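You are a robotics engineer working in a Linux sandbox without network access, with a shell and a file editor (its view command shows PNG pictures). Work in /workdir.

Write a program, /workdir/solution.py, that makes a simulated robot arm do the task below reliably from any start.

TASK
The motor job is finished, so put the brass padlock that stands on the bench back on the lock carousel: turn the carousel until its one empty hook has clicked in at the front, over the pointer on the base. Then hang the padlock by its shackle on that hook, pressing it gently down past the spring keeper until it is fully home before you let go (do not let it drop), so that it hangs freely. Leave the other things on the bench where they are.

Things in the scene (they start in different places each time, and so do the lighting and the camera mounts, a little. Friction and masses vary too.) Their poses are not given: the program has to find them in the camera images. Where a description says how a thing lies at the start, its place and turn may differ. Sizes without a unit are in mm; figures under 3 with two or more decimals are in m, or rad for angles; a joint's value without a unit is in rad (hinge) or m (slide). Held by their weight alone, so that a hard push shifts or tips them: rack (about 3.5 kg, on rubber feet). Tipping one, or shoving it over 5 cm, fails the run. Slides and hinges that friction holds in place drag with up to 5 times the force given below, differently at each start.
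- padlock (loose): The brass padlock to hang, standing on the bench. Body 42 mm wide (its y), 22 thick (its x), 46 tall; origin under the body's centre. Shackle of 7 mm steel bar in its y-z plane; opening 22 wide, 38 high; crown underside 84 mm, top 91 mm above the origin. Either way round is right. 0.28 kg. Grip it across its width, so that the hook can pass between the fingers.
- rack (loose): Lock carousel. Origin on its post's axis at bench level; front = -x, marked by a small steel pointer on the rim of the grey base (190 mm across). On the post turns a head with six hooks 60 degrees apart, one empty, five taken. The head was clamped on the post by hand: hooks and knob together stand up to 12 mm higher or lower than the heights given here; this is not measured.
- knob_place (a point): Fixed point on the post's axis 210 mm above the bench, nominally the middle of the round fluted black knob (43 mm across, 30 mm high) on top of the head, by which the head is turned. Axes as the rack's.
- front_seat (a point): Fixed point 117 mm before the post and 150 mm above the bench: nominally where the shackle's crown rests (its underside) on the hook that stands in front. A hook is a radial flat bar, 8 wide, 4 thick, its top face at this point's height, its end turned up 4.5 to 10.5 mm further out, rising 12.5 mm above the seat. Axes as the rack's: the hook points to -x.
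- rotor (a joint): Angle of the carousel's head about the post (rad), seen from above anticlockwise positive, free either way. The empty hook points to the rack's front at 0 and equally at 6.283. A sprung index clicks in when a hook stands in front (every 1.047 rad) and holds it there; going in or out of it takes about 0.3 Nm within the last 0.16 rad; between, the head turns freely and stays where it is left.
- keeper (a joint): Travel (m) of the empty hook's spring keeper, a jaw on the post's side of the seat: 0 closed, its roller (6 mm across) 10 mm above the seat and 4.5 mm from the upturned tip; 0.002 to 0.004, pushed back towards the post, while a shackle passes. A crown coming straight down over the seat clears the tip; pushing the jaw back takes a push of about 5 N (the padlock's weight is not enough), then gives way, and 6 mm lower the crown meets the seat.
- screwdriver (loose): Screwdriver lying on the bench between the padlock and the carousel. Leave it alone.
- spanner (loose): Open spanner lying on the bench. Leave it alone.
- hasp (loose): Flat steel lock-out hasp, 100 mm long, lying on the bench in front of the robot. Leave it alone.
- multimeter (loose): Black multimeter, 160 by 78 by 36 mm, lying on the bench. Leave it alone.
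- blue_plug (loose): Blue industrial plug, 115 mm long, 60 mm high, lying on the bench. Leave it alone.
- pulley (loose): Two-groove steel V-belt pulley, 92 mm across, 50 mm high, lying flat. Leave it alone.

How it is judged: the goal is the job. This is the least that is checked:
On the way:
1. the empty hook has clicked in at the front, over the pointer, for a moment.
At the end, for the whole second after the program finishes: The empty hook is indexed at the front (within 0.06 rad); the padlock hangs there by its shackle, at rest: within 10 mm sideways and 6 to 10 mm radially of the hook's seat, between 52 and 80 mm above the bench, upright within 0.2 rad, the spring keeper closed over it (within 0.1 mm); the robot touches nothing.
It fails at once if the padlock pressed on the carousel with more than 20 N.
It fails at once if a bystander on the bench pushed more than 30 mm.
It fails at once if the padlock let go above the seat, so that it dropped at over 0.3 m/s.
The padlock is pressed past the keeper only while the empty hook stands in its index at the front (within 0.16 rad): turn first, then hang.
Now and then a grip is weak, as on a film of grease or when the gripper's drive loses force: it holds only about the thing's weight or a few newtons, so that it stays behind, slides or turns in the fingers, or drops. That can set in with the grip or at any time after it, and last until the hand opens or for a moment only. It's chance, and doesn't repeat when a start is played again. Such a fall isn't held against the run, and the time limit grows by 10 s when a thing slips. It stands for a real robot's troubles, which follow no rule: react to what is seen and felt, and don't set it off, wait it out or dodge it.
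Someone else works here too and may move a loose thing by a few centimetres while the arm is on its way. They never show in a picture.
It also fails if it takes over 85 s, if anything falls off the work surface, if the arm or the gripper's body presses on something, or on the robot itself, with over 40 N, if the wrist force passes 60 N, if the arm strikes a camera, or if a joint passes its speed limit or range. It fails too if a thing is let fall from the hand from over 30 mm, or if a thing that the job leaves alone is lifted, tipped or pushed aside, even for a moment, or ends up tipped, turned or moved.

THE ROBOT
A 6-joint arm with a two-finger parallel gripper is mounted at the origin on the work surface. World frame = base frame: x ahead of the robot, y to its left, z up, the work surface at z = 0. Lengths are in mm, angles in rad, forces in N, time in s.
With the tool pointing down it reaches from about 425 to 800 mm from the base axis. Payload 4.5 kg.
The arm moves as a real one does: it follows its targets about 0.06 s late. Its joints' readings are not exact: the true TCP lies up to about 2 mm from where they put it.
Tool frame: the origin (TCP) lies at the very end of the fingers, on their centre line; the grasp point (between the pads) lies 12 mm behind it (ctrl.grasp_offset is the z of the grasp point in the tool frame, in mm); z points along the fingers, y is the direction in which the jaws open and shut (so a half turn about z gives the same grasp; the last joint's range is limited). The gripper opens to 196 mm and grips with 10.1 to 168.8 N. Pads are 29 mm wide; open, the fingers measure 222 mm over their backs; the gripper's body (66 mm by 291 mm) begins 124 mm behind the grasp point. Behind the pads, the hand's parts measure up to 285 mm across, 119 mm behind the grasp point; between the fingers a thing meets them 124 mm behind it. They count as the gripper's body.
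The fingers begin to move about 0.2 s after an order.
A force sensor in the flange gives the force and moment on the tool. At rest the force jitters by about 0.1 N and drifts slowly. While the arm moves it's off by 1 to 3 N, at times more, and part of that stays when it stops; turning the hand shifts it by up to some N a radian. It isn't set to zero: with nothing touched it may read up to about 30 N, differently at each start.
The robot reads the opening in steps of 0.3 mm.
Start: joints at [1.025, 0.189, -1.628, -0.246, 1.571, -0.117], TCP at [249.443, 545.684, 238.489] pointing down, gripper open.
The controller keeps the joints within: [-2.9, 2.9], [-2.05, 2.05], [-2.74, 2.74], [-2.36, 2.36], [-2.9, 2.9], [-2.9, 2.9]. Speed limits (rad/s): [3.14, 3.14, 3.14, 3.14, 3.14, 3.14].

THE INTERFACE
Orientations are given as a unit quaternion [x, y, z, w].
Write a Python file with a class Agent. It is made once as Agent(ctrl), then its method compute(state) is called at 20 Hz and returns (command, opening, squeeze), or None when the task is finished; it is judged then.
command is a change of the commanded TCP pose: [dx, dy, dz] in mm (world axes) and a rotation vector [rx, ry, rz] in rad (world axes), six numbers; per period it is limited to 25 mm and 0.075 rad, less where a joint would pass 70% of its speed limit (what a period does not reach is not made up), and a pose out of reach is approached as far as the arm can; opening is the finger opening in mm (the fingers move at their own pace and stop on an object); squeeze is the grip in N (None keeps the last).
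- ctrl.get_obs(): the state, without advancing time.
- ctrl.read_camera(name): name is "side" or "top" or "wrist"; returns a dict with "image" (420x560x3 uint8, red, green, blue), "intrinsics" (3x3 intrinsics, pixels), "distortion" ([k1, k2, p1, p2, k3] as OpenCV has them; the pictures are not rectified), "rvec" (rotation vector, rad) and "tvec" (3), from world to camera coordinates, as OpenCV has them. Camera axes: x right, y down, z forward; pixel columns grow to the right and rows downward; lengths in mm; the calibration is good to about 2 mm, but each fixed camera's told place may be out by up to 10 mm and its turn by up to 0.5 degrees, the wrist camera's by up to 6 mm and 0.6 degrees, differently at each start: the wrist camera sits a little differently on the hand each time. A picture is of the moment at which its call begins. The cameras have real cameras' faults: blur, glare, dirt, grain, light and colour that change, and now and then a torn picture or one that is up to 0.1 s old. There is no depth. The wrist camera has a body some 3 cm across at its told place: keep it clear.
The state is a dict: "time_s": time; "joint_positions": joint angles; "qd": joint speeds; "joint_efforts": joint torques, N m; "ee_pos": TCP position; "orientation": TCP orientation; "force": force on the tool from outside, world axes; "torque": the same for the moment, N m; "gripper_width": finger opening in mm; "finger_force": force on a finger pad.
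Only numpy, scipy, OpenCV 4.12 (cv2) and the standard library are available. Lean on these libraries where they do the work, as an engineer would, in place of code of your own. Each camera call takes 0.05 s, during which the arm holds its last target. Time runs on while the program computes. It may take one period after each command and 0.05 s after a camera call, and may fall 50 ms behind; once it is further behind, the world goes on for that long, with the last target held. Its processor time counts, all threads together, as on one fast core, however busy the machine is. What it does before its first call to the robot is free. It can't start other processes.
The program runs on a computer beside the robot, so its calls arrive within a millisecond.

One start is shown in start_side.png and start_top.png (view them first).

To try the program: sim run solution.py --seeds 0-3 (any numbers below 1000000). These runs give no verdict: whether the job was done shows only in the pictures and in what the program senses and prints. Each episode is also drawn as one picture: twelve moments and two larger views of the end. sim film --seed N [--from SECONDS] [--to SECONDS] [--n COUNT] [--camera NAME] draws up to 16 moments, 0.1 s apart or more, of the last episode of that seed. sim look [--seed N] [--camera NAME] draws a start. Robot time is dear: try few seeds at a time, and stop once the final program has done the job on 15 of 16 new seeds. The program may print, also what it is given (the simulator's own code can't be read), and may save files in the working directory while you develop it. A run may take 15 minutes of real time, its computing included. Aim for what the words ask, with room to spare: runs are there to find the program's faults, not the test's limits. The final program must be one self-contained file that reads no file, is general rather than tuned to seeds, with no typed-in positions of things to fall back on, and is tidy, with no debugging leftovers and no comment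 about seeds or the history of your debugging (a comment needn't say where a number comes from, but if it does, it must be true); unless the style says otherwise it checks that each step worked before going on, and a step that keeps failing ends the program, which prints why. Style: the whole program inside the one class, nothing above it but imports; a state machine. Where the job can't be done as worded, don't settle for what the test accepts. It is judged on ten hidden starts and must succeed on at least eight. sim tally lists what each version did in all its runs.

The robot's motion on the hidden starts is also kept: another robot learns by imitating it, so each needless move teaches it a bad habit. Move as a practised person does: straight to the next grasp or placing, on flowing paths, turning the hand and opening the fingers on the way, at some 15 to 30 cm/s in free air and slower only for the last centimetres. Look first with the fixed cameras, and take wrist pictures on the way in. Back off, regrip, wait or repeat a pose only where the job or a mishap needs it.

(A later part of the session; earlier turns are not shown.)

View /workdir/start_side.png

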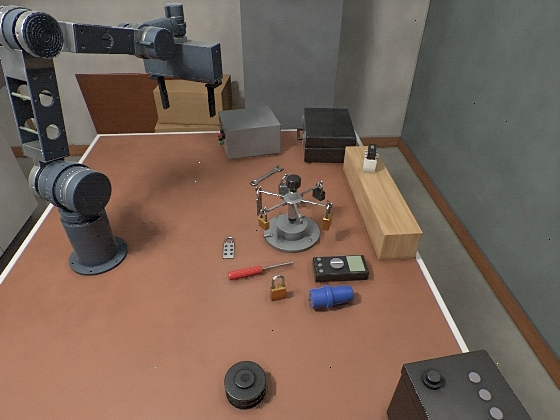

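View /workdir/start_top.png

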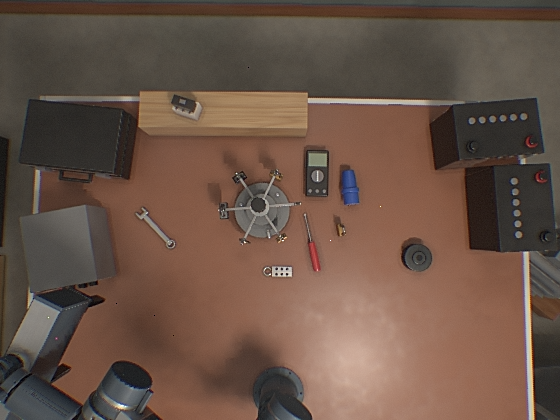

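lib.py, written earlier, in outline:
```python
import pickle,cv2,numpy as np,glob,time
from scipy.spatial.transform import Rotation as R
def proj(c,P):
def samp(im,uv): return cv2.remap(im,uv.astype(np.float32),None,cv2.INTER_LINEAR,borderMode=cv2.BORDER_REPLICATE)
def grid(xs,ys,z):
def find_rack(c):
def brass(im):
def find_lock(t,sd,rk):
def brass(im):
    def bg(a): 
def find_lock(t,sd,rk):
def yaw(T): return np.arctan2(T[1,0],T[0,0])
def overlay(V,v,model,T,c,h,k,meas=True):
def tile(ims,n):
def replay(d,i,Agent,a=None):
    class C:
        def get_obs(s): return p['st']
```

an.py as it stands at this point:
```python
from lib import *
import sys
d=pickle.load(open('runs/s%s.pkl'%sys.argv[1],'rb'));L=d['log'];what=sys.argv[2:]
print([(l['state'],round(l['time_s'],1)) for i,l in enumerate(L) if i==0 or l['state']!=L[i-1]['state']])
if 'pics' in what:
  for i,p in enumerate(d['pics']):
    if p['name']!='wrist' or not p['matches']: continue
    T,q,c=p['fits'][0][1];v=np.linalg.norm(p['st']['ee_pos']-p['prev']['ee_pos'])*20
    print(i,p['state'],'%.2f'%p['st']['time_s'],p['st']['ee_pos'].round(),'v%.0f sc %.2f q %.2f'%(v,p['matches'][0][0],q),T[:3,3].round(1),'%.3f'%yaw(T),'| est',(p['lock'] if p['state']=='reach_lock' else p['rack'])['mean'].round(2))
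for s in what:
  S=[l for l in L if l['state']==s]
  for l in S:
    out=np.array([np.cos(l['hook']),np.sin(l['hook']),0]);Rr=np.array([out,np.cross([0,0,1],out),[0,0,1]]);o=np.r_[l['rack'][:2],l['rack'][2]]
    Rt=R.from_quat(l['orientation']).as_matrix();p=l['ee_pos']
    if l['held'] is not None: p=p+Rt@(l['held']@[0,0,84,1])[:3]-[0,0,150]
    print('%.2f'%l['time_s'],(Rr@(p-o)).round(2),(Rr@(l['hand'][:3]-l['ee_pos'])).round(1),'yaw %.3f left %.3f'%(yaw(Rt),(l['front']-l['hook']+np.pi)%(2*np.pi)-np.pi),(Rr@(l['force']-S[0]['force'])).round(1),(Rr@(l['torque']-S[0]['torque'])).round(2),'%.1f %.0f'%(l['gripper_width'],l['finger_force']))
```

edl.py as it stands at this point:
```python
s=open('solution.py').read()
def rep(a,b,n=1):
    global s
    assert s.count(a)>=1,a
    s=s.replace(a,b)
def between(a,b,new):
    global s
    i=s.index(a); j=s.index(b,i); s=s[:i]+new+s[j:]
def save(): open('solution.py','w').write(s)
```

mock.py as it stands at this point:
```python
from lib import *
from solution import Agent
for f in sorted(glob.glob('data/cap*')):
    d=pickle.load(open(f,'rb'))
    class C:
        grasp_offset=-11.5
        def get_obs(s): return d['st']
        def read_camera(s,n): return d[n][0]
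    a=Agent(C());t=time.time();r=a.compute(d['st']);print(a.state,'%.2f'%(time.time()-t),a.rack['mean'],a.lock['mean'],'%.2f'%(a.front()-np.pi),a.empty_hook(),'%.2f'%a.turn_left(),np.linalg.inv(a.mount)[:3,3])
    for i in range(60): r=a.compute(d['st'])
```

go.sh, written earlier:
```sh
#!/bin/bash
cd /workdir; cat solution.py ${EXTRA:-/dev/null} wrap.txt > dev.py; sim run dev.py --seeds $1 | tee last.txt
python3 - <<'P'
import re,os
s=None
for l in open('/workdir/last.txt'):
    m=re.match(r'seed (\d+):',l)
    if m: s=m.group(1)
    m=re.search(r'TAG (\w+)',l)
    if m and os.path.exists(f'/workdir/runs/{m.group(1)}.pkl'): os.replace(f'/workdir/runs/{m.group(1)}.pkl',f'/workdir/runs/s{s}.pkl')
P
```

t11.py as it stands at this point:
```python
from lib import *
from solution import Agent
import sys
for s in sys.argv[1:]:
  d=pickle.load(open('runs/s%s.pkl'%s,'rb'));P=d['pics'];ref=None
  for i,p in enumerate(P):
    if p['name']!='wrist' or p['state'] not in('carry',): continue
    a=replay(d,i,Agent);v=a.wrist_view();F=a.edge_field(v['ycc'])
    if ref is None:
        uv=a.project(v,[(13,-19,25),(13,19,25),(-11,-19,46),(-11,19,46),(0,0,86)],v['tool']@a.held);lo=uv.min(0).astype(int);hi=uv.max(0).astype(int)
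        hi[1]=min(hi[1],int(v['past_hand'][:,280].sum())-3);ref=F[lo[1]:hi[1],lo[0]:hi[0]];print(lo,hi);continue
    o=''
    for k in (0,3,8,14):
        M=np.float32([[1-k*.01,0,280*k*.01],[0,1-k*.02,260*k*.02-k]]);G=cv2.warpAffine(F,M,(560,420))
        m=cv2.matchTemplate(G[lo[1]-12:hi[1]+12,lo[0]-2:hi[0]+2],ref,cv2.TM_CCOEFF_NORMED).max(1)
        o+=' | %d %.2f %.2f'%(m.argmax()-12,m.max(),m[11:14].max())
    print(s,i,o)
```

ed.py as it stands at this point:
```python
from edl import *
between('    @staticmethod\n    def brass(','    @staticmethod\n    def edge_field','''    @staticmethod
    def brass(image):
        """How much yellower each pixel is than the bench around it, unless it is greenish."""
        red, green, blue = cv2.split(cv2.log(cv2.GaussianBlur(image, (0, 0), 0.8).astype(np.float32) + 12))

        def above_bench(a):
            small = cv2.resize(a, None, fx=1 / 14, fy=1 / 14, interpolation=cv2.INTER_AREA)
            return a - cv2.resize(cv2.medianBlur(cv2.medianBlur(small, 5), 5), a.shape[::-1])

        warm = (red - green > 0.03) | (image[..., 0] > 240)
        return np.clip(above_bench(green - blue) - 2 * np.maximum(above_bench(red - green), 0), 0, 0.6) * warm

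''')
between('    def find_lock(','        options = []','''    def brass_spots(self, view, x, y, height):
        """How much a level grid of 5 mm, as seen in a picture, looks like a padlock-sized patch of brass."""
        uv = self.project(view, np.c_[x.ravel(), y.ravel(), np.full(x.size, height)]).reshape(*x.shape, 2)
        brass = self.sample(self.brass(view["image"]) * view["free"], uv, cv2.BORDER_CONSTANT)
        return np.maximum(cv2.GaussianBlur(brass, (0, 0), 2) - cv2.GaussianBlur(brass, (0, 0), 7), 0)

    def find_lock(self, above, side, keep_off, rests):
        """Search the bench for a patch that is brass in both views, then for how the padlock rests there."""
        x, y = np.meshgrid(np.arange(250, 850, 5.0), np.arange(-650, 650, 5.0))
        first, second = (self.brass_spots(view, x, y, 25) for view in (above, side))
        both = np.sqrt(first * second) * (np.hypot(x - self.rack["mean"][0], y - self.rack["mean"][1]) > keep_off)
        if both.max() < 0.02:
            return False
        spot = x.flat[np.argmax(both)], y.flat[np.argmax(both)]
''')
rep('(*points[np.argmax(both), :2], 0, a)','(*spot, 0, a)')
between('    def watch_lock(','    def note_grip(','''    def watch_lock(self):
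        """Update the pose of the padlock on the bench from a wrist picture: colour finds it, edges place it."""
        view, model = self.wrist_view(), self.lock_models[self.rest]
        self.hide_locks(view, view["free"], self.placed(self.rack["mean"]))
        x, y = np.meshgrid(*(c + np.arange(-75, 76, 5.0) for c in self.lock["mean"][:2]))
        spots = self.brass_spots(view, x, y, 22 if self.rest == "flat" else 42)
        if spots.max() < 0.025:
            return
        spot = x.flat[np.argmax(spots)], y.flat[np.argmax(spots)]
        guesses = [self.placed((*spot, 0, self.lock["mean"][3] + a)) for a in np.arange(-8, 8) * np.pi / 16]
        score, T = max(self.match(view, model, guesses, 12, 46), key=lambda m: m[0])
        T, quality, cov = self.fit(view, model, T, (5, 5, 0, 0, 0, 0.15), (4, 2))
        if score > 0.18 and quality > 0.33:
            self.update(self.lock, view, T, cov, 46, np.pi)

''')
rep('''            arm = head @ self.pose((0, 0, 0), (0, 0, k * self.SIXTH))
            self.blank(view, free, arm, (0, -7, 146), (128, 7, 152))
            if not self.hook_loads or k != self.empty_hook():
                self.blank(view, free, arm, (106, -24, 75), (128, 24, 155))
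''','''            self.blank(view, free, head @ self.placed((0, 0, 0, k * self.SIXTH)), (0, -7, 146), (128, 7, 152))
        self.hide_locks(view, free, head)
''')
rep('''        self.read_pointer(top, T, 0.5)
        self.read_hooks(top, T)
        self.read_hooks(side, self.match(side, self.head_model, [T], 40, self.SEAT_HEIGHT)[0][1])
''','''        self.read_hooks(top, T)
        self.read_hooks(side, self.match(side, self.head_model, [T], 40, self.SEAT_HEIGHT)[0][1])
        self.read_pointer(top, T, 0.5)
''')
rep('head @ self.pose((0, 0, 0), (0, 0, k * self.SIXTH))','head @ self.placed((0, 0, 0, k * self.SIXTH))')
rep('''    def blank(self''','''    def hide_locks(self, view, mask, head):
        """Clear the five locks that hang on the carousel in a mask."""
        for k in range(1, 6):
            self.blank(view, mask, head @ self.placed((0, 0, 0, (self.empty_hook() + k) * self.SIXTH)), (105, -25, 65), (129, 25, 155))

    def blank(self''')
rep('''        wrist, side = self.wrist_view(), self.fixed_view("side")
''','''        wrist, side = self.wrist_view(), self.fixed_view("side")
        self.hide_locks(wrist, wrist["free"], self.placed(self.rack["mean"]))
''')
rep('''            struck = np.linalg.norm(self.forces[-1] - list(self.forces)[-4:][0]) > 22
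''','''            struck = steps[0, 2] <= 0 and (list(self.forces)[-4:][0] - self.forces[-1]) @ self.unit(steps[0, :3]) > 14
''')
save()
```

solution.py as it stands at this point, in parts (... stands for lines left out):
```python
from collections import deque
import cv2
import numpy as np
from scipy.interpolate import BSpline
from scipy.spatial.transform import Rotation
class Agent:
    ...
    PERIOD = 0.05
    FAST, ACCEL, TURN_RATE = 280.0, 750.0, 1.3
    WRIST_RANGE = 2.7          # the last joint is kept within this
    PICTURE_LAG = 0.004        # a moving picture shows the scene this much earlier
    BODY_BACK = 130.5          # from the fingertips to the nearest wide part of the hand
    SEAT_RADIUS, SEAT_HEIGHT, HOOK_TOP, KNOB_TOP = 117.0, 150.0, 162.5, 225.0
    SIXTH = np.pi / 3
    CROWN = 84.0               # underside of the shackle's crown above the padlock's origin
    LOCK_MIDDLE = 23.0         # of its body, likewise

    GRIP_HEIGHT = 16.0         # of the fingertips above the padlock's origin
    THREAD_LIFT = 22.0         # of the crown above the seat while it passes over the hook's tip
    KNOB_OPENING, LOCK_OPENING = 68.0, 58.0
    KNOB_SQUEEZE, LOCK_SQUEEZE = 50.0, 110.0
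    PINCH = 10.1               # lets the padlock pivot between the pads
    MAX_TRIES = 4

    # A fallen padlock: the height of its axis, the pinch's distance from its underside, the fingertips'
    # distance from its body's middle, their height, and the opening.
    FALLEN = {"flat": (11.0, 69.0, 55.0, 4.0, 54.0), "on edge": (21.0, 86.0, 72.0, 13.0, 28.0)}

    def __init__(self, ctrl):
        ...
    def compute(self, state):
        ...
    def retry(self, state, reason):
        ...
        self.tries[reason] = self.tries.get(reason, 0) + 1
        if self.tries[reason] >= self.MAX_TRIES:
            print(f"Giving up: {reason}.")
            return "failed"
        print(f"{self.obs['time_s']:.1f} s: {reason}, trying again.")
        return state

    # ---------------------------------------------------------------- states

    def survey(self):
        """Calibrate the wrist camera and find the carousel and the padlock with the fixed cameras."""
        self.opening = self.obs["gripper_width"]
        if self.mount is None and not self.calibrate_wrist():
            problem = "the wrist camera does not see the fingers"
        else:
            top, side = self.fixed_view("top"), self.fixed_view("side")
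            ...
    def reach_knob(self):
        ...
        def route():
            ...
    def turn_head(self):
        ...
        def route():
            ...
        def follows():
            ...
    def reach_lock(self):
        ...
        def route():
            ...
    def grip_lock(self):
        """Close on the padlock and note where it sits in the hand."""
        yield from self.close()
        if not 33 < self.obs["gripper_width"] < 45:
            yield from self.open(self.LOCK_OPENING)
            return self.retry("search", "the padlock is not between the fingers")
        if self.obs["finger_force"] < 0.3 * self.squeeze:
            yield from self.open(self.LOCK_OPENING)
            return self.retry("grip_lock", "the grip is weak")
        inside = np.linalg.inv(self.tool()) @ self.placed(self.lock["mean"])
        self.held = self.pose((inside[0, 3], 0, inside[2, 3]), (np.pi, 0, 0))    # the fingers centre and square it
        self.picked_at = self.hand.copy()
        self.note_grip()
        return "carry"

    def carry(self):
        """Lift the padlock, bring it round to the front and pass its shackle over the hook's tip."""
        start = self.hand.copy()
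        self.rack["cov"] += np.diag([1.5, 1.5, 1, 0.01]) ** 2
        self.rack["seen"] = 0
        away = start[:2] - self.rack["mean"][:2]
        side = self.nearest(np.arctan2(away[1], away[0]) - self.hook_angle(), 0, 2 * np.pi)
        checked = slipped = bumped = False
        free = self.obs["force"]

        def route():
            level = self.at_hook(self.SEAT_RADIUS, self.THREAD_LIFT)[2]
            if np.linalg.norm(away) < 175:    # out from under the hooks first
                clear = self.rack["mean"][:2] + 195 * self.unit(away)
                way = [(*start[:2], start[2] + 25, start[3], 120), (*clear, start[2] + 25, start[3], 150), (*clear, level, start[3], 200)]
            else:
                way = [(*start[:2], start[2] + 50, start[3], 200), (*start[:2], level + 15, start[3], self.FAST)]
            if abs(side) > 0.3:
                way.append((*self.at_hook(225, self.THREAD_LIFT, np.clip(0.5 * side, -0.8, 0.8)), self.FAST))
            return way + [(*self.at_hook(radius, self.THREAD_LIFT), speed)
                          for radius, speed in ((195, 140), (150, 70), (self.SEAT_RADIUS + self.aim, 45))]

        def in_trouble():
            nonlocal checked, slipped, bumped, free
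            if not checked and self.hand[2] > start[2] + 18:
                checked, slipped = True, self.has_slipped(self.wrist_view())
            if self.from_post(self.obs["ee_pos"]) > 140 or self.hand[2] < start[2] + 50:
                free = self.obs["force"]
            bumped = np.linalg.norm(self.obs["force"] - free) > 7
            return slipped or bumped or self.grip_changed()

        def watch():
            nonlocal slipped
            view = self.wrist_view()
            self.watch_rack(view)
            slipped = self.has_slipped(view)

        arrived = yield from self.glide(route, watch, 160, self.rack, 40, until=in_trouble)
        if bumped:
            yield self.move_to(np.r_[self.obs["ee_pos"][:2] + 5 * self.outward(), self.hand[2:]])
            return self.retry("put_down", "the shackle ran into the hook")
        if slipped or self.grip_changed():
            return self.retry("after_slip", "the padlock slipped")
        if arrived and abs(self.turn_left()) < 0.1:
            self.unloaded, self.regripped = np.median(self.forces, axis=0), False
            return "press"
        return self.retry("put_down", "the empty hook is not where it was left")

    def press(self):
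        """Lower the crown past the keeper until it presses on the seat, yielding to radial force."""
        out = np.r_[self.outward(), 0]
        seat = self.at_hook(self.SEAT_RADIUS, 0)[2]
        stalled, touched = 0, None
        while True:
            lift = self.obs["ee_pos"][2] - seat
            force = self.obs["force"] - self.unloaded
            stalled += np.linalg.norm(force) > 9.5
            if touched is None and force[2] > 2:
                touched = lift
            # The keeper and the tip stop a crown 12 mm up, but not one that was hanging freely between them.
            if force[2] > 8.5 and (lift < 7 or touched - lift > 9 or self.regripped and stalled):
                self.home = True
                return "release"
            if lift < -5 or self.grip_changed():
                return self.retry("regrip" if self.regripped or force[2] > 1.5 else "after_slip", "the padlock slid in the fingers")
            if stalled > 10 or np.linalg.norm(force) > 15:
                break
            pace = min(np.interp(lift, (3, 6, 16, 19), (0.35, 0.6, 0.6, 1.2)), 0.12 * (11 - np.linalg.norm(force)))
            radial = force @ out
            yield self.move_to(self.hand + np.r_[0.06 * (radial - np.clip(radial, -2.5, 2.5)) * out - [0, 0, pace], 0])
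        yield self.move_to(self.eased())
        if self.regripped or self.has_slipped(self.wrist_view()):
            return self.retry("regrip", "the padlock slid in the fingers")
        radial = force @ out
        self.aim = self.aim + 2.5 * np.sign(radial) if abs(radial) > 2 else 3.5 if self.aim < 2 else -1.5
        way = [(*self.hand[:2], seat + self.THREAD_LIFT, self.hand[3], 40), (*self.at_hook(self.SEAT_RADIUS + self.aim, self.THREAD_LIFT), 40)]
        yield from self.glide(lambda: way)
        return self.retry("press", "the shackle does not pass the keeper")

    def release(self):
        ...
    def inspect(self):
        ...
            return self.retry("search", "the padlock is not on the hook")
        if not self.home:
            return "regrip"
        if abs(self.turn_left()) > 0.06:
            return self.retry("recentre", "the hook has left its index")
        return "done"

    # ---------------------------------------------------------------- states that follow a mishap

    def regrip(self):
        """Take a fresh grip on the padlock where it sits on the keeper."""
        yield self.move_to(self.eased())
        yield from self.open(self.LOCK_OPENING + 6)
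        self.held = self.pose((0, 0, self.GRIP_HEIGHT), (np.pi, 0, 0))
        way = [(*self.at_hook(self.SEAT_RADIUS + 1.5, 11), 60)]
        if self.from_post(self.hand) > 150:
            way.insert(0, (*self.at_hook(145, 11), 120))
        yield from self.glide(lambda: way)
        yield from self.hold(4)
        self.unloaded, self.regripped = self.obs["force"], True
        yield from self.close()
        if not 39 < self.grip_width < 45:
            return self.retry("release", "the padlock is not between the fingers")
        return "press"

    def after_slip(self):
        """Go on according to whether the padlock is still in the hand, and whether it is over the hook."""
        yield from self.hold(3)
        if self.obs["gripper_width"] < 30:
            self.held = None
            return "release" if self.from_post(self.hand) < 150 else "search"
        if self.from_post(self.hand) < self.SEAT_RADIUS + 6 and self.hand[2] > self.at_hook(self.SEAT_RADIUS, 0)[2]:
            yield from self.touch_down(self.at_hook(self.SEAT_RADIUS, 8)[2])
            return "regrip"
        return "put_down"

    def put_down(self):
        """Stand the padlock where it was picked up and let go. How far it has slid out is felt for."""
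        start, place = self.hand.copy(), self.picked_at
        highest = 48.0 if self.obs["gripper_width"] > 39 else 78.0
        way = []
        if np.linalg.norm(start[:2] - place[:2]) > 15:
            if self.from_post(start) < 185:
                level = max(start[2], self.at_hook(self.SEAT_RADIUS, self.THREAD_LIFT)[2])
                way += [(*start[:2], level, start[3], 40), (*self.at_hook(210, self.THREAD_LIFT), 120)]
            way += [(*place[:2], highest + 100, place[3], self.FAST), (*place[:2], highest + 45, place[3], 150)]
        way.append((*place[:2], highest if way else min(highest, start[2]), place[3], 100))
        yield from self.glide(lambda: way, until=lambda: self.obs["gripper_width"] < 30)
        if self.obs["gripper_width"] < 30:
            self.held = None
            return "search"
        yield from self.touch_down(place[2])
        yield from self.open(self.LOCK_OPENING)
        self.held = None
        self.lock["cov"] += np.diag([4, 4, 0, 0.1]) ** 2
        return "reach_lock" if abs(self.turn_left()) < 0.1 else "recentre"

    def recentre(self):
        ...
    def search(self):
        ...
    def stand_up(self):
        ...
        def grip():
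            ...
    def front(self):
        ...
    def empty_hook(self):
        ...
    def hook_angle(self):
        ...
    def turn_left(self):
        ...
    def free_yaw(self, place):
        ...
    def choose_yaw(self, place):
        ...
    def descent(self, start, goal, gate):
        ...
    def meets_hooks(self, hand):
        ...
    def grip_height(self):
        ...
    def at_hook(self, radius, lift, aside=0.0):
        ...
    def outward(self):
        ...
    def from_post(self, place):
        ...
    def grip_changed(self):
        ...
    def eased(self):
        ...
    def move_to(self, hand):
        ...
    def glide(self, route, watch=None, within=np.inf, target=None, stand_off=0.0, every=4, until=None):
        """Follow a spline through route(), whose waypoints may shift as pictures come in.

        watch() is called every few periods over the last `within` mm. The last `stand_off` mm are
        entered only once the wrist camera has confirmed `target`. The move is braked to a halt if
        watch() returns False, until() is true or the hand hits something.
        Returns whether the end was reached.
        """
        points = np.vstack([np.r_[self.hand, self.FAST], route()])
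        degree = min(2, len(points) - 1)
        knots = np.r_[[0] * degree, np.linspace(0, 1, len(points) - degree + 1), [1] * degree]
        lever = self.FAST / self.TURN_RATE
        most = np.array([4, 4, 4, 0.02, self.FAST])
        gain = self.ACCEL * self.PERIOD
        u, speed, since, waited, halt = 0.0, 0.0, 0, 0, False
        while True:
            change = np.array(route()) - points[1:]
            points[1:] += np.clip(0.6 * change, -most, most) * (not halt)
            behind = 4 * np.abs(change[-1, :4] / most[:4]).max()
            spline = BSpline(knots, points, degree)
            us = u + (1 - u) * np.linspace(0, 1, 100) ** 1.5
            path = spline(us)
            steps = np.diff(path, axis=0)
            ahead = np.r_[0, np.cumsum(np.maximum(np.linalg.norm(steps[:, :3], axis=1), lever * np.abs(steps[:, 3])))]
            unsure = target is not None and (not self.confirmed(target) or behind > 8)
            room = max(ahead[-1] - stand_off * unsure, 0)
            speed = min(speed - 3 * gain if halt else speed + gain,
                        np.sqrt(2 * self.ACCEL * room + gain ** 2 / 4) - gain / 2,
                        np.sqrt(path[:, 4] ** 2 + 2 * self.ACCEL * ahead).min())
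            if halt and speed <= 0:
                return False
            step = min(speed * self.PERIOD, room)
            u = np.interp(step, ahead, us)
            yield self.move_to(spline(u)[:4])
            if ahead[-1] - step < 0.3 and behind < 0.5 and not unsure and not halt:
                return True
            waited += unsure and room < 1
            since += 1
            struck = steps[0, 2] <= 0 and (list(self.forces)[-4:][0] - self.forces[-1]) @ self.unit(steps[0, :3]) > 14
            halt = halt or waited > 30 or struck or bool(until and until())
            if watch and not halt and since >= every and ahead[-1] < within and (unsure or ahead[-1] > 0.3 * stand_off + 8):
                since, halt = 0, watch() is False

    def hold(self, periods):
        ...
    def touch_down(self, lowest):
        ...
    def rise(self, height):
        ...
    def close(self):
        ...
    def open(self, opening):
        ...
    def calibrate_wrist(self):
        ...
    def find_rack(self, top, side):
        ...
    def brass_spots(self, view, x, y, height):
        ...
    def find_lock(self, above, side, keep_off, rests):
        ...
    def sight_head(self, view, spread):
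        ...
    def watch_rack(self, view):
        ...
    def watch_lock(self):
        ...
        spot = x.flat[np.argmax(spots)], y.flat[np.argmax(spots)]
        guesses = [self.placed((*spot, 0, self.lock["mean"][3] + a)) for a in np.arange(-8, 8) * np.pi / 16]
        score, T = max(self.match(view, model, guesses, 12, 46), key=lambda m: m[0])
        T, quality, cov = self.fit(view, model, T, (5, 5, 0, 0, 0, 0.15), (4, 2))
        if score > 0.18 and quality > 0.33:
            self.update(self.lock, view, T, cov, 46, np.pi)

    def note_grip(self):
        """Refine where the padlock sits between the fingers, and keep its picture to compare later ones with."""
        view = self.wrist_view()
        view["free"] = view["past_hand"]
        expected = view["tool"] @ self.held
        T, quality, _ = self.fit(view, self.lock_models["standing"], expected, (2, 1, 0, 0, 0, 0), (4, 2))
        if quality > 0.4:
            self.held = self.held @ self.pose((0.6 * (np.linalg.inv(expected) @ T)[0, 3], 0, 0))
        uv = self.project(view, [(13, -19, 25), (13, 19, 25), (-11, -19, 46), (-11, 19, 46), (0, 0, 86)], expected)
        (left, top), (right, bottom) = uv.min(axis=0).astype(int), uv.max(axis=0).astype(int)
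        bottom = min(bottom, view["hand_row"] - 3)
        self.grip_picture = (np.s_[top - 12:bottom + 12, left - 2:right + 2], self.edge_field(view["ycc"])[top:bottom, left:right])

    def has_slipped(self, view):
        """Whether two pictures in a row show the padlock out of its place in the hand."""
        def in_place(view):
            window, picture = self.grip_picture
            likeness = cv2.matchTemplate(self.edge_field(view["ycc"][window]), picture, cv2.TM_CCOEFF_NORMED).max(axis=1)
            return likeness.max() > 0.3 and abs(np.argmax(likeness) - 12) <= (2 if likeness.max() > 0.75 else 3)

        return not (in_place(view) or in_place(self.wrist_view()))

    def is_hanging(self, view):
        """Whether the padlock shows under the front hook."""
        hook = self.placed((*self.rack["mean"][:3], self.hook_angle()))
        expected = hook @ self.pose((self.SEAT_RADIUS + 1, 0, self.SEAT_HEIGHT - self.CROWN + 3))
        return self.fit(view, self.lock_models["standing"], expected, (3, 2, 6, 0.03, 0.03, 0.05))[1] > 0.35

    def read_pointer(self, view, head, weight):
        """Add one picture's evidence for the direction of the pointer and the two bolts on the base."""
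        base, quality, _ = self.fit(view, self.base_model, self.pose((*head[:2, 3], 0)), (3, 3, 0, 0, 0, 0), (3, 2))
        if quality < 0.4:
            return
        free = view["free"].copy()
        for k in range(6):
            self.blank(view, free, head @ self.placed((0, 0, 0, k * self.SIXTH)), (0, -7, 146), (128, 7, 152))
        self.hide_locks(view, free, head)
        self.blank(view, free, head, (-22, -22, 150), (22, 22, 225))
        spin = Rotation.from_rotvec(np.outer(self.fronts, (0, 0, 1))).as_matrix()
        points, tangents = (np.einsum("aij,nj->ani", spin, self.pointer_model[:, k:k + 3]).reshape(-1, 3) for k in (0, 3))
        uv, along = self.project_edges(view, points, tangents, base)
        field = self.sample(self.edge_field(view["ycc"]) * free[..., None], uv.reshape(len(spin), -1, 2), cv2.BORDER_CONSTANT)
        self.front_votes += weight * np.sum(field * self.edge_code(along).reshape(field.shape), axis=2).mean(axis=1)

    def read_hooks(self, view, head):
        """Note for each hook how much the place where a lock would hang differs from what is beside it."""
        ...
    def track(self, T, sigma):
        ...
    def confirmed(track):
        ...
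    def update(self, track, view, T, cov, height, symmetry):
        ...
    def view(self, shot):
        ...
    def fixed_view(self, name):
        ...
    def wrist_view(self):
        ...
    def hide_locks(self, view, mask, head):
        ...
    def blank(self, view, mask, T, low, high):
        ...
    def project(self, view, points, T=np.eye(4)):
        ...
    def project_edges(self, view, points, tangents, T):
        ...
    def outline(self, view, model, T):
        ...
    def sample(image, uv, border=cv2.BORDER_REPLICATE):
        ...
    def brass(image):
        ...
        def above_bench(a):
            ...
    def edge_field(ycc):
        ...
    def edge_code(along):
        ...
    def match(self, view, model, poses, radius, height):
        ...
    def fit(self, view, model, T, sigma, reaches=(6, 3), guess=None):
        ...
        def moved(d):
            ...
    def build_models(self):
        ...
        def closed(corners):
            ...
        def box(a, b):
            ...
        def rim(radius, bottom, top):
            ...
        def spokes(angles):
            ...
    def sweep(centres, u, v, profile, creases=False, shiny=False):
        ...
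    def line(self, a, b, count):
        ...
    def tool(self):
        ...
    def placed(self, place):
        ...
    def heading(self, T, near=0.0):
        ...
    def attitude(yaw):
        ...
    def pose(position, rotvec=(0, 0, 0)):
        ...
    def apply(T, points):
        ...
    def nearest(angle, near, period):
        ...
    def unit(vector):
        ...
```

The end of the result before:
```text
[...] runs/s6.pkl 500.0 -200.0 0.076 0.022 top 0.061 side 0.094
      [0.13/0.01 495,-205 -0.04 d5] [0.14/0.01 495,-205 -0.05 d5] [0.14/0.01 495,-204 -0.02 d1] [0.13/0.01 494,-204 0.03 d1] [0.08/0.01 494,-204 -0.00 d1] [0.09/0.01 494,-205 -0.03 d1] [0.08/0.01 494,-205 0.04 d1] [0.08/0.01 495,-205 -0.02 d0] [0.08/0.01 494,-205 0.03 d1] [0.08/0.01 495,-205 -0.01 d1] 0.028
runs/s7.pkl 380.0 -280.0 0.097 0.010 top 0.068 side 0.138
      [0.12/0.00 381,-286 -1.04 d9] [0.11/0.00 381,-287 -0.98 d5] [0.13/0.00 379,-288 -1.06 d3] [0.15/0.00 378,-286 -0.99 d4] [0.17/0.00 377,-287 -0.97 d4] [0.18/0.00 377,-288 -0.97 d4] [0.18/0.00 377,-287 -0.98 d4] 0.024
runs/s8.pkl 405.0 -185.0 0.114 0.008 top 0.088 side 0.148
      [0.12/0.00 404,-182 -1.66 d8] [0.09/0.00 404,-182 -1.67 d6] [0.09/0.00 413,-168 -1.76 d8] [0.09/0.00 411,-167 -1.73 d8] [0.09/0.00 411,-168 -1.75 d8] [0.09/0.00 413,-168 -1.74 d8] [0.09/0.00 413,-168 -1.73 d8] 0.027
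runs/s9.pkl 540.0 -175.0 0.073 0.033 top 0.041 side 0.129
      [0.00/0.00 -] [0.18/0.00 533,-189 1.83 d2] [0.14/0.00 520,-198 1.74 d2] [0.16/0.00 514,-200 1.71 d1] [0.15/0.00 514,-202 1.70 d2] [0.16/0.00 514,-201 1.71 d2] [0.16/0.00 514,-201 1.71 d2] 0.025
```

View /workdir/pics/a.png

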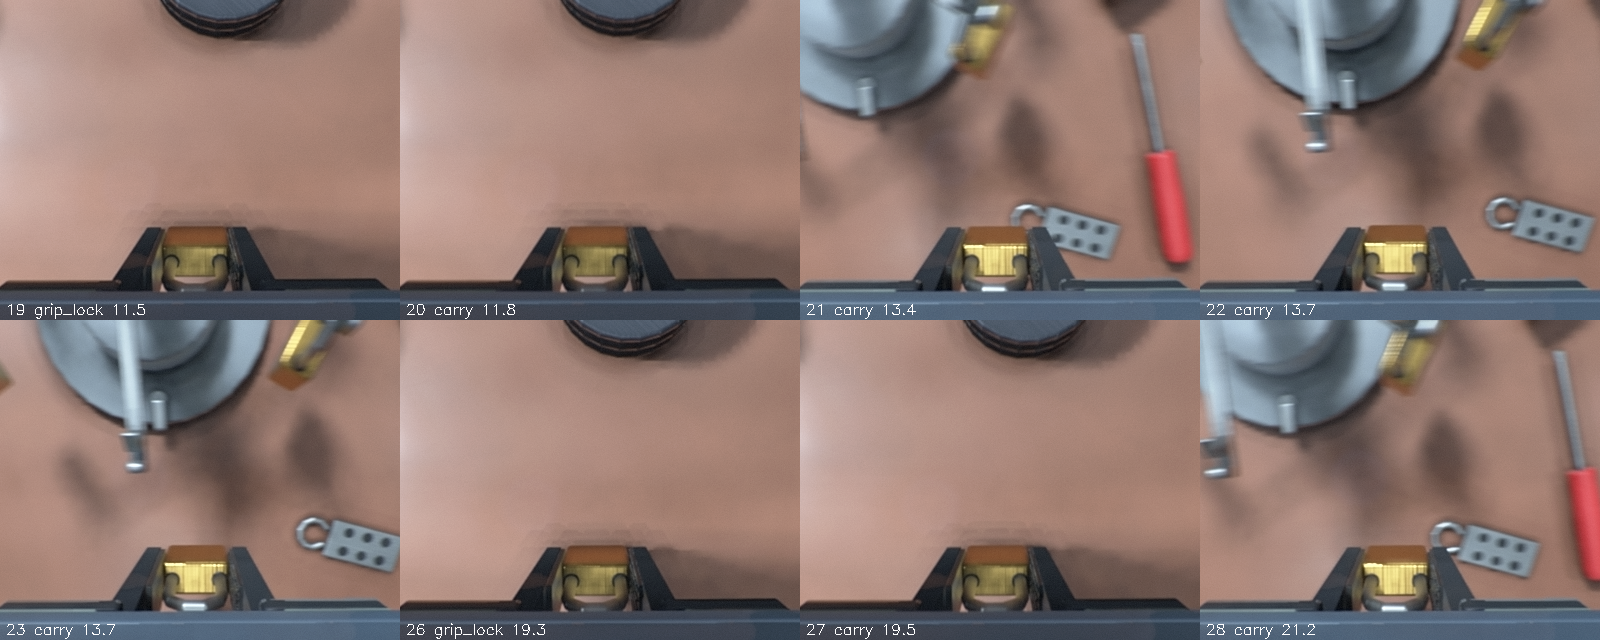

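```bash
cd /workdir; cat > t11.py <<'E'
from lib import *
from solution import Agent
import sys
for s in sys.argv[1:]:
  d=pickle.load(open('runs/s%s.pkl'%s,'rb'));P=d['pics'];print(s)
  for name,feat in (('edge',lambda a,y:a.edge_field(y)),('chroma',lambda a,y:a.edge_field(y*np.float32([1,3,3]))),('chr0',lambda a,y:a.edge_field(np.dstack([y[...,0]*0+y[220:280,250:310,0].mean(),y[...,1:]*2]))),('ratio',lambda a,y:(y[...,1:]-1.25)/(y[...,:1]+20))):
   ref=None;o=''
   for i,p in enumerate(P):
    if p['name']!='wrist' or p['state'] not in('carry','grip_lock'): continue
    if s=='2' and i>21: break
    a=replay(d,i,Agent);v=a.wrist_view();F=feat(a,v['ycc'])
    if ref is None or p['state']=='grip_lock':
        uv=a.project(v,[(14,-17,0),(14,17,0),(-11,-19,46),(-11,19,46),(0,0,86)],v['tool']@a.held);lo=uv.min(0).astype(int);hi=uv.max(0).astype(int)
        hi[1]=min(hi[1],v['hand_row']-3);ref=F[lo[1]:hi[1],lo[0]:hi[0]];continue
    m=cv2.matchTemplate(F[lo[1]-12:hi[1]+12,lo[0]-2:hi[0]+2],ref,cv2.TM_CCOEFF_NORMED).max(1)
    o+=' | %d %.2f %.2f'%(m.argmax()-12,m.max(),max(m[:8].max(),m[17:].max()))
   print('  ',name,o)
E
python3 t11.py 1 2 3 4 5 7 9 10 100 135
```

```text
1
   edge  | 0 0.94 0.40 | 0 0.94 0.40 | 0 0.83 0.37 | 0 0.72 0.27
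   chroma  | 0 0.93 0.48 | 0 0.92 0.48 | 0 0.81 0.42 | 0 0.62 0.31
   chr0  | 0 0.91 0.46 | 0 0.88 0.45 | 0 0.78 0.38 | 0 0.59 0.28
   ratio  | 0 0.95 0.77 | 0 0.94 0.75 | 1 0.88 0.75 | 1 0.50 0.44
2
   edge  | -3 0.66 0.58
   chroma  | -3 0.68 0.64
   chr0  | -4 0.62 0.59
   ratio  | -3 0.83 0.80
3
   edge  | 0 0.87 0.44 | 0 0.88 0.44 | 0 0.88 0.44 | 0 0.88 0.45 | 0 0.73 0.40 | 0 0.58 0.31
   chroma  | 0 0.88 0.47 | 0 0.90 0.49 | 0 0.90 0.47 | 0 0.90 0.49 | 0 0.73 0.43 | 0 0.56 0.32
   chr0  | 0 0.87 0.42 | 0 0.90 0.45 | 0 0.90 0.43 | 0 0.89 0.44 | 0 0.71 0.38 | 0 0.49 0.24
   ratio  | 0 0.91 0.69 | 0 0.94 0.69 | 0 0.94 0.69 | 0 0.94 0.69 | 1 0.70 0.66 | 4 0.34 0.34
4
   edge  | 0 0.85 0.38 | 0 0.86 0.38 | 0 0.86 0.38 | 0 0.86 0.39 | 0 0.73 0.39 | 0 0.60 0.23
   chroma  | 0 0.84 0.40 | 0 0.88 0.42 | 0 0.87 0.43 | 0 0.86 0.45 | 0 0.71 0.40 | 0 0.49 0.23
   chr0  | 0 0.84 0.37 | 0 0.87 0.40 | 0 0.86 0.41 | 0 0.84 0.41 | 1 0.65 0.38 | 0 0.38 0.16
   ratio  | 1 0.89 0.69 | 1 0.91 0.71 | 1 0.89 0.70 | 1 0.87 0.69 | 2 0.66 0.61 | 1 0.17 0.16
5
   edge  | 0 0.80 0.30 | 0 0.80 0.30 | 0 0.80 0.32 | 0 0.80 0.33 | 0 0.68 0.24 | 0 0.51 0.15
   chroma  | 0 0.76 0.36 | 0 0.77 0.37 | 0 0.78 0.42 | 0 0.77 0.45 | 0 0.65 0.31 | 0 0.39 0.18
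   chr0  | 0 0.74 0.35 | 0 0.75 0.36 | 0 0.75 0.40 | 0 0.74 0.43 | 0 0.59 0.27 | 0 0.30 0.12
   ratio  | 0 0.94 0.68 | 0 0.94 0.68 | 0 0.92 0.65 | 0 0.92 0.66 | 1 0.74 0.62 | 0 0.24 0.15
7
   edge  | 0 0.98 0.40 | 0 0.80 0.37 | -3 0.80 0.66 | -3 0.79 0.65 | 0 0.99 0.39 | -1 0.80 0.41 | -1 0.80 0.41 | -1 0.81 0.41 | -1 0.81 0.42 | 0 0.62 0.29
   chroma  | 0 0.98 0.47 | -1 0.79 0.41 | -3 0.81 0.70 | -3 0.81 0.70 | 0 0.98 0.46 | -1 0.81 0.48 | -1 0.81 0.48 | -1 0.81 0.48 | -1 0.80 0.50 | -1 0.57 0.32
   chr0  | 0 0.98 0.43 | 0 0.75 0.32 | -3 0.76 0.61 | -3 0.76 0.61 | 0 0.98 0.41 | -1 0.77 0.39 | -1 0.76 0.38 | -1 0.75 0.38 | -1 0.73 0.39 | -1 0.49 0.23
   ratio  | 0 1.00 0.74 | 0 0.93 0.69 | -2 0.93 0.83 | -2 0.92 0.82 | 0 1.00 0.75 | -1 0.93 0.75 | -1 0.92 0.73 | -1 0.92 0.73 | -1 0.91 0.73 | 1 0.55 0.51
9
   edge  | 0 0.99 0.35 | 0 0.73 0.34 | 0 0.71 0.32 | 0 0.71 0.32 | 0 0.71 0.32 | 0 0.61 0.30
   chroma  | 0 0.98 0.43 | 0 0.74 0.42 | 0 0.71 0.42 | 0 0.71 0.45 | 0 0.71 0.45 | 0 0.56 0.37
   chr0  | 0 0.99 0.36 | 0 0.69 0.40 | 0 0.66 0.38 | -1 0.65 0.40 | -1 0.64 0.38 | -1 0.49 0.33
   ratio  | 0 0.99 0.63 | 0 0.68 0.59 | 0 0.71 0.60 | 0 0.74 0.61 | 0 0.76 0.64 | 3 0.56 0.55
10
   edge  | 0 0.97 0.27 | 0 0.92 0.24 | 0 0.91 0.22 | 0 0.91 0.21 | 0 0.91 0.22 | 0 0.87 0.23 | 0 0.67 0.12
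   chroma  | 0 0.98 0.38 | 0 0.90 0.34 | 0 0.90 0.33 | 0 0.90 0.32 | 0 0.90 0.35 | 0 0.84 0.35 | 0 0.55 0.13
   chr0  | 0 0.98 0.32 | 0 0.91 0.32 | 0 0.91 0.30 | 0 0.92 0.27 | 0 0.90 0.28 | 0 0.84 0.28 | 0 0.51 0.09
   ratio  | 0 1.00 0.76 | 1 0.93 0.77 | 0 0.94 0.76 | 0 0.94 0.77 | 0 0.94 0.77 | 1 0.91 0.77 | 1 0.56 0.49
100
   edge  | 0 0.99 0.36 | 1 0.74 0.32 | 1 0.75 0.33 | 1 0.74 0.32 | 1 0.73 0.32 | 1 0.68 0.32 | 0 0.59 0.23
   chroma  | 0 0.99 0.40 | 1 0.75 0.36 | 1 0.76 0.37 | 1 0.75 0.37 | 1 0.75 0.37 | 1 0.67 0.37 | 0 0.53 0.22
   chr0  | 0 0.99 0.34 | 1 0.74 0.31 | 1 0.79 0.33 | 1 0.77 0.32 | 1 0.77 0.33 | 1 0.70 0.33 | 1 0.54 0.18
   ratio  | 0 0.99 0.67 | 2 0.80 0.69 | 1 0.81 0.67 | 1 0.80 0.66 | 1 0.79 0.66 | 2 0.76 0.66 | 2 0.66 0.58
135
   edge  | 0 0.96 0.38 | 0 0.71 0.32 | 0 0.81 0.38 | 0 0.78 0.38 | 0 0.82 0.39 | 0 0.67 0.33
   chroma  | 0 0.93 0.41 | 0 0.59 0.24 | 0 0.73 0.37 | 0 0.77 0.38 | 0 0.83 0.39 | 0 0.63 0.33
   chr0  | 0 0.94 0.36 | 0 0.58 0.20 | 0 0.70 0.33 | 0 0.74 0.33 | 0 0.81 0.34 | 0 0.58 0.29
   ratio  | 0 0.98 0.77 | -1 0.69 0.62 | -1 0.80 0.69 | 0 0.84 0.61 | 1 0.83 0.61 | 0 0.66 0.51
```

```bash
cd /workdir; python3 - <<'E'
from lib import *
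for s in ('7','2'):
  L=pickle.load(open('runs/s%s.pkl'%s,'rb'))['log'];print([(round(l['time_s'],2),round(l['finger_force']),round(l['gripper_width'],1),l['state']) for i,l in enumerate(L) if abs(l['finger_force']-L[i-1]['finger_force'])>3])
L=pickle.load(open('runs/s7.pkl','rb'))['log']
for l in [l for l in L if l['state']=='put_down'][-34:]: print('%.2f %.1f %.1f'%(l['time_s'],l['ee_pos'][2],l['hand'][2]),l['force'].round(1),l['gripper_width'])
print([l['ee_pos'][2] for l in L if l['state']=='grip_lock'][7])
E
python3 an.py 7 press | head -70 | cut -c1-110 | awk 'NR%3==0'
```

```text
[(4.53, 50, 42.3, 'reach_knob'), (6.38, 0, 47.1, 'turn_head'), (11.48, 110, 41.4, 'grip_lock'), (13.53, 46, 41.7, 'carry'), (13.58, 23, 42.0, 'carry'), (13.68, 110, 41.4, 'carry'), (18.23, 0, 46.5, 'put_down'), (19.23, 110, 41.4, 'grip_lock'), (25.33, 0, 46.5, 'release')]
[(4.05, 3, 43.9, 'reach_knob'), (4.1, 50, 42.3, 'reach_knob'), (6.5, 0, 47.1, 'turn_head'), (10.45, 110, 41.4, 'grip_lock'), (10.8, 33, 41.7, 'carry'), (10.85, 24, 42.0, 'carry'), (10.9, 110, 41.4, 'carry'), (19.95, 0, 46.5, 'release')]
16.58 47.4 44.5 [ -2.3 -10.5  -1.3] 41.395999999999994
16.63 46.4 43.6 [ -1.9 -10.5  -1.7] 41.395999999999994
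16.68 45.3 42.7 [ -1.6 -10.2  -1.7] 41.395999999999994
16.73 44.3 41.8 [ -1.8 -10.4  -2. ] 41.395999999999994
16.78 43.3 40.9 [ -1.7 -10.5  -1.8] 41.395999999999994
16.83 42.4 40.0 [ -1.6 -10.4  -1.8] 41.395999999999994
16.88 41.4 39.1 [ -1.4 -10.7  -1.9] 41.395999999999994
16.93 40.5 38.2 [ -1.9 -10.5  -2. ] 41.395999999999994
16.98 39.6 37.3 [ -1.9 -10.9  -1.7] 41.395999999999994
17.03 38.7 36.4 [ -1.9 -10.5  -1.8] 41.395999999999994
17.08 37.8 35.5 [ -1.6 -10.5  -2.1] 41.395999999999994
17.13 36.9 34.6 [ -2.1 -10.4  -1.8] 41.395999999999994
17.18 36.0 33.7 [ -1.8 -10.5  -1.3] 41.395999999999994
17.23 35.1 32.8 [ -1.9 -10.7  -1.5] 41.395999999999994
17.28 34.2 31.9 [ -1.6 -11.1  -1.6] 41.395999999999994
17.33 33.3 31.0 [ -2.1 -10.6  -1.8] 41.395999999999994
17.38 32.4 30.1 [ -2.1 -10.6  -1.7] 41.395999999999994
17.43 31.5 29.2 [ -2.1 -10.8  -1.5] 41.395999999999994
17.48 30.6 28.3 [ -2.  -10.8  -2.2] 41.395999999999994
17.53 29.7 27.4 [ -2.  -10.2  -2. ] 41.395999999999994
17.58 28.8 26.5 [ -1.9 -10.3  -1.6] 41.395999999999994
17.63 27.9 25.6 [ -1.9 -10.6  -1.6] 41.395999999999994
17.68 27.0 24.7 [ -1.6 -10.6  -1.8] 41.395999999999994
17.73 26.1 23.8 [ -1.9 -10.5  -1.7] 41.395999999999994
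17.78 25.2 22.9 [ -1.9 -10.1  -2.1] 41.395999999999994
17.83 24.3 22.0 [ -1.7 -10.5  -2.4] 41.395999999999994
17.88 23.4 21.1 [ -2.2 -10.4  -1.8] 41.395999999999994
17.93 22.5 20.2 [ -1.8 -10.1  -1.6] 41.395999999999994
17.98 22.0 20.2 [-3.8 -8.9 10.2] 41.395999999999994
18.03 22.0 20.2 [-3.9 -8.5 13. ] 41.395999999999994
18.08 22.0 20.2 [-4.5 -8.1 13. ] 41.395999999999994
18.13 22.0 20.2 [-4.5 -8.3 12.6] 41.395999999999994
18.18 22.0 20.2 [-4.4 -8.5 12.8] 41.395999999999994
18.23 21.7 20.2 [ -2.5 -10.3   0.9] 46.452
16.897731425726086
22.78 [118.09  -0.36  22.37] [-0.   0.3 -2.6] yaw -0.161 left 0.001 [-1.2 -0.4  1.6] [-0.01  0.18  0.01] 41.4 
22.93 [117.54  -0.42  19.43] [ 0.6  0.4 -3.3] yaw -0.161 left 0.001 [0.9 0.2 0.8] [-0.02 -0.06 -0.01] 41.4 110
23.08 [117.8   -0.35  15.77] [ 0.3  0.3 -2. ] yaw -0.161 left 0.001 [ 1.2  0.1 -0.1] [-0.   -0.07  0.01] 41.4 
23.23 [117.84  -0.33  13.7 ] [ 0.2  0.3 -1.7] yaw -0.161 left 0.001 [ 0.6 -0.5  0.3] [-0.01 -0.05 -0.  ] 41.4 
23.38 [117.85  -0.33  11.94] [ 0.2  0.3 -1.8] yaw -0.161 left 0.001 [1.8 0.4 0.8] [ 0.13 -0.21  0.  ] 41.4 110
23.53 [117.82  -0.34  10.24] [ 0.3  0.3 -1.9] yaw -0.161 left 0.001 [4.2 0.3 3.6] [ 0.18 -0.72 -0.01] 41.4 110
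23.68 [118.13  -0.3    8.37] [ 0.4  0.3 -1.7] yaw -0.161 left 0.001 [5.8 0.3 3.9] [ 0.07 -1.19 -0.01] 41.4 110
23.83 [118.98  -0.15   6.12] [-0.1  0.1 -1.2] yaw -0.161 left 0.001 [ 6.  -0.2  1.5] [ 0.01 -1.15 -0.01] 41.4 
23.98 [119.2   -0.09   4.47] [-0.   0.1 -1.1] yaw -0.161 left 0.001 [ 4.  -0.   0.2] [ 0.02 -0.78 -0.01] 41.4 
24.13 [119.27  -0.22   3.2 ] [ 0.   0.2 -1. ] yaw -0.161 left 0.001 [ 3.1  0.2 -0.9] [ 0.01 -0.62 -0.  ] 41.4 
24.28 [119.26  -0.35   2.18] [ 0.   0.4 -1. ] yaw -0.161 left 0.001 [ 2.9 -0.3 -0.8] [ 0.   -0.53 -0.  ] 41.4 
24.43 [119.22  -0.43   1.21] [ 0.1  0.4 -1.1] yaw -0.161 left 0.001 [ 2.6  0.3 -1.3] [ 0.   -0.48 -0.  ] 41.4 
24.58 [119.07  -0.48   0.35] [ 0.3  0.5 -1.3] yaw -0.161 left 0.001 [ 2.  -0.1 -1.1] [ 0.   -0.28 -0.  ] 41.4 
24.73 [118.87  -0.49  -0.46] [ 0.5  0.5 -1.6] yaw -0.161 left 0.001 [1.  0.5 0.7] [ 0.06 -0.1  -0.01] 41.4 110
24.88 [118.74  -0.38  -1.37] [ 0.7  0.4 -1.7] yaw -0.161 left 0.001 [0.7 1.2 2.6] [ 0.24 -0.06 -0.  ] 41.4 110
25.03 [118.45  -0.46  -1.98] [ 1.1  0.5 -2.1] yaw -0.161 left 0.001 [2.9 1.2 8.7] [ 0.19 -0.47 -0.01] 41.4 110
```

```bash
cd /workdir; cat > ed.py <<'E'
from edl import *
between('    def carry(self):','    def press(self)','''    def carry(self):
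        """Lift the padlock, bring it round to the front and pass its shackle over the hook's tip."""
        start = self.hand.copy()
        away = start[:2] - self.rack["mean"][:2]
        side = self.nearest(np.arctan2(away[1], away[0]) - self.hook_angle(), 0, 2 * np.pi)
        lifted = start[2] > self.picked_at[2] + 12
        slipped = bumped = False
        free = self.obs["force"]

        def route():
            level = self.at_hook(self.SEAT_RADIUS, self.THREAD_LIFT)[2]
            way, radius = [], np.linalg.norm(away)
            if start[2] < level - 20 and radius < 175:    # out from under the hooks first
                clear, low, radius = self.rack["mean"][:2] + 210 * self.unit(away), max(start[2], self.picked_at[2] + 25), 210
                way = [(*start[:2], low, start[3], 120), (*clear, low, start[3], 150), (*clear, level, start[3], 200)]
            elif start[2] < level - 20:
                way = [(*start[:2], (start[2] + level) / 2 + 5, start[3], 200), (*start[:2], level + 15, start[3], self.FAST)]
            if abs(side) > 0.45:
                way.append((*self.at_hook(225, self.THREAD_LIFT, np.clip(0.5 * side, -0.8, 0.8)), self.FAST))
            way += [(*self.at_hook(r, self.THREAD_LIFT), speed) for r, speed in ((195, 140), (150, 70)) if way or r < radius]
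            return way + [(*self.at_hook(self.SEAT_RADIUS + self.aim, self.THREAD_LIFT), 45)]

        def in_trouble():
            nonlocal lifted, slipped, bumped, free
            if not lifted and self.obs["ee_pos"][2] > self.picked_at[2] + 10:
                lifted, slipped = True, self.slide(self.wrist_view()) != 0
            if self.from_post(self.obs["ee_pos"]) > 140 or self.hand[2] < self.picked_at[2] + 50:
                free = self.obs["force"]
            bumped = np.linalg.norm(self.obs["force"] - free) > 7
            if self.obs["finger_force"] < 0.6 * self.previous["finger_force"]:
                self.squeeze, slipped = self.TIGHTEST, True
            return slipped or bumped or self.grip_changed()

        def watch():
            nonlocal slipped
            view = self.wrist_view()
            self.watch_rack(view)
            slipped = not self.allow_for(self.slide(view))

        arrived = yield from self.glide(route, watch, 160, self.rack, 40, until=in_trouble)
        if slipped or self.grip_changed():
            return self.retry("after_slip", "the padlock slipped")
        if bumped:
            yield self.move_to(np.r_[self.obs["ee_pos"][:2] + 5 * self.outward(), self.hand[2:]])
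            return self.retry("put_down", "the shackle ran into the hook")
        if arrived and abs(self.turn_left()) < 0.1:
            self.unloaded, self.regripped = np.median(self.forces, axis=0), False
            return "press"
        return self.retry("put_down", "the empty hook is not where it was left")

''')
rep('''        self.note_grip()
''','''        self.note_grip()
        self.rack["cov"] += np.diag([1.5, 1.5, 1, 0.01]) ** 2
        self.rack["seen"] = 0
''')
rep("if self.regripped or self.has_slipped(self.wrist_view()):","if self.regripped or self.slide(self.wrist_view()) != 0:")
between('    def after_slip(self):','    def put_down(self)','''    def after_slip(self):
        """Go on according to whether the padlock is still in the hand, how far it has slid, and where it is."""
        yield from self.hold(2)
        slide = None if self.grip_changed() else self.slide(self.wrist_view())
        yield from self.hold(1)
        if self.obs["gripper_width"] < 30:
            return self.lost()
        over_seat = self.hand[2] - self.at_hook(self.SEAT_RADIUS, 0)[2]
        if self.from_post(self.hand) < self.SEAT_RADIUS + 6 and over_seat > 0:
            yield from self.touch_down(self.hand[2] - over_seat + 8)
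            return "regrip"
        if over_seat > 0 and not self.grip_changed() and self.allow_for(slide):
            return "carry"
        return "put_down"

''')
between('        way = []\n        if np.linalg.norm(start[:2] - place[:2]) > 15','        yield from self.open(self.LOCK_OPENING)','''        way = []
        if np.linalg.norm(start[:2] - place[:2]) > 15:
            top = highest + 95
            if self.from_post(start) < 185:
                level = max(start[2], self.at_hook(self.SEAT_RADIUS, self.THREAD_LIFT)[2])
                way = [(*start[:2], level, start[3], 40), (*self.at_hook(210, self.THREAD_LIFT), 120)]
            clear = way[-1] if way else start
            way += [(*clear[:2], top, clear[3], 200), (*place[:2], top, place[3], self.FAST), (*place[:2], top - 50, place[3], 150)]
        way.append((*place[:2], highest if way else min(highest, start[2]), place[3], 100))
        yield from self.glide(lambda: way, until=lambda: self.obs["gripper_width"] < 30)
        if self.obs["gripper_width"] < 30:
            return self.lost()
        yield from self.touch_down(place[2])
''')
rep('''    # ---------------------------------------------------------------- states

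''','''    def lost(self):
        """The state to go on with when the padlock has left the hand."""
        self.held = None
        return "release" if self.from_post(self.hand) < 150 and self.hand[2] > 60 else "search"

    # ---------------------------------------------------------------- states

''')
between('    def note_grip(','    def is_hanging(','''    def note_grip(self):
        """Refine where the padlock sits between the fingers."""
        view = self.wrist_view()
        view["free"] = view["past_hand"]
        expected = view["tool"] @ self.held
        T, quality, _ = self.fit(view, self.lock_models["standing"], expected, (2, 1, 0, 0, 0, 0), (4, 2))
        if quality > 0.4:
            self.held = self.held @ self.pose((0.6 * (np.linalg.inv(expected) @ T)[0, 3], 0, 0))
        self.keep_grip_picture(view)

    def keep_grip_picture(self, view):
        """Keep the held padlock's picture, to compare later ones with, and how it shifts per mm of sliding."""
        T = view["tool"] @ self.held
        uv = self.project(view, [(13, -19, 25), (13, 19, 25), (-11, -19, 46), (-11, 19, 46), (0, 0, 86)], T)
        (left, top), (right, bottom) = uv.min(axis=0).astype(int), uv.max(axis=0).astype(int)
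        bottom = min(bottom, view["hand_row"] - 3)
        rows = self.project(view, [(0, 0, 52), (0, 0, 51)], T)[:, 1]
        self.grip_picture = (np.s_[top - 12:bottom + 12, left - 2:right + 2],
                             self.edge_field(view["ycc"])[top:bottom, left:right], rows[1] - rows[0])

    def slide(self, view):
        """How far the padlock has slid out of the fingers, None if out of sight. Any slide is checked in a second picture."""
        window, picture, rows_per_mm = self.grip_picture

        def measure(view):
            likeness = cv2.matchTemplate(self.edge_field(view["ycc"][window]), picture, cv2.TM_CCOEFF_NORMED).max(axis=1)
            shift = np.argmax(likeness) - 12
            return None if likeness.max() < 0.3 else 0 if abs(shift) <= 1 else shift / rows_per_mm

        return 0 if measure(view) == 0 else measure(self.wrist_view())

    def allow_for(self, slide):
        """Take a small slide into account. False if the grip is no longer fit to go on with."""
        if slide is None or slide < 0 or self.held[2, 3] + slide > self.picked_at[2] + 13:
            return False
        if slide:
            self.held = self.pose((0, 0, slide)) @ self.held
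            self.keep_grip_picture(self.wrist_view())
        return True

''')
between('            struck = ','            if watch and not halt','''            if steps[0, 2] <= 0 and (list(self.forces)[-4:][0] - self.forces[-1]) @ self.unit(steps[0, :3]) > 14:
                yield self.move_to(np.r_[self.obs["ee_pos"] - 2 * self.unit(steps[0, :3]), self.hand[3]])
                return False
            halt = halt or waited > 30 or bool(until and until())
''')
rep('''The move is braked to a halt if
        watch() returns False, until() is true or the hand hits something.''','''The move is braked to a halt if
        watch() returns False or until() is true, and broken off if the hand hits something.''')
rep('''    PINCH = 10.1               # lets''','''    TIGHTEST = 168.0
    PINCH = 10.1               # lets''')
rep('''        yield from self.open(self.LOCK_OPENING + 6)
        self.held = self.pose''','''        yield from self.open(self.LOCK_OPENING + 6)
        self.squeeze = self.LOCK_SQUEEZE
        self.held = self.pose''')
save()
E
python3 ed.py; python3 mock.py | tail -1; cat > inj_drop.txt <<'E'


_A0 = Agent
class Agent(_A0):
    """dev only: lets the padlock go once during the carry"""
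    t0 = None
    def compute(s, st):
        r = super().compute(st)
        if r and s.t0 is None and s.state == 'carry' and np.linalg.norm(s.hand[:2] - s.picked_at[:2]) > 40: s.t0 = st['time_s']
        if r and s.t0 is not None and st['time_s'] < s.t0 + 0.2: r = (r[0], 50.0, r[2])
        return r
E
./go.sh 6,8,11 2>&1 | grep -v drawn || true
```

```text
reach_knob 0.39 [580.857 153.061   0.      0.375] [ 551.547 -341.726    0.       2.618] -0.13 5 -2.60 [  73.038    0.015 -248.84 ]
seed 6: ran (18.37 s, 0.17 s of it while the program computed)
  peaks (forces smoothed over 0.04 s; joint_speed as a share of its limit): {'wrist_N': 15.19, 'joint_speed': 0.43}
  printed:
    TAG 3552a679 done
seed 8: ran (18.61 s, 0.16 s of it while the program computed)
  peaks (forces smoothed over 0.04 s; joint_speed as a share of its limit): {'wrist_N': 11.93, 'joint_speed': 0.43}; upsets: ['padlock was moved 16 mm at 8.8 s']
  printed:
    TAG 93909c11 done
seed 11: ran (20.03 s, 0.13 s of it while the program computed)
  peaks (forces smoothed over 0.04 s; joint_speed as a share of its limit): {'wrist_N': 14.37, 'joint_speed': 0.42}
  printed:
    TAG e6c36d3f done
3 run
```

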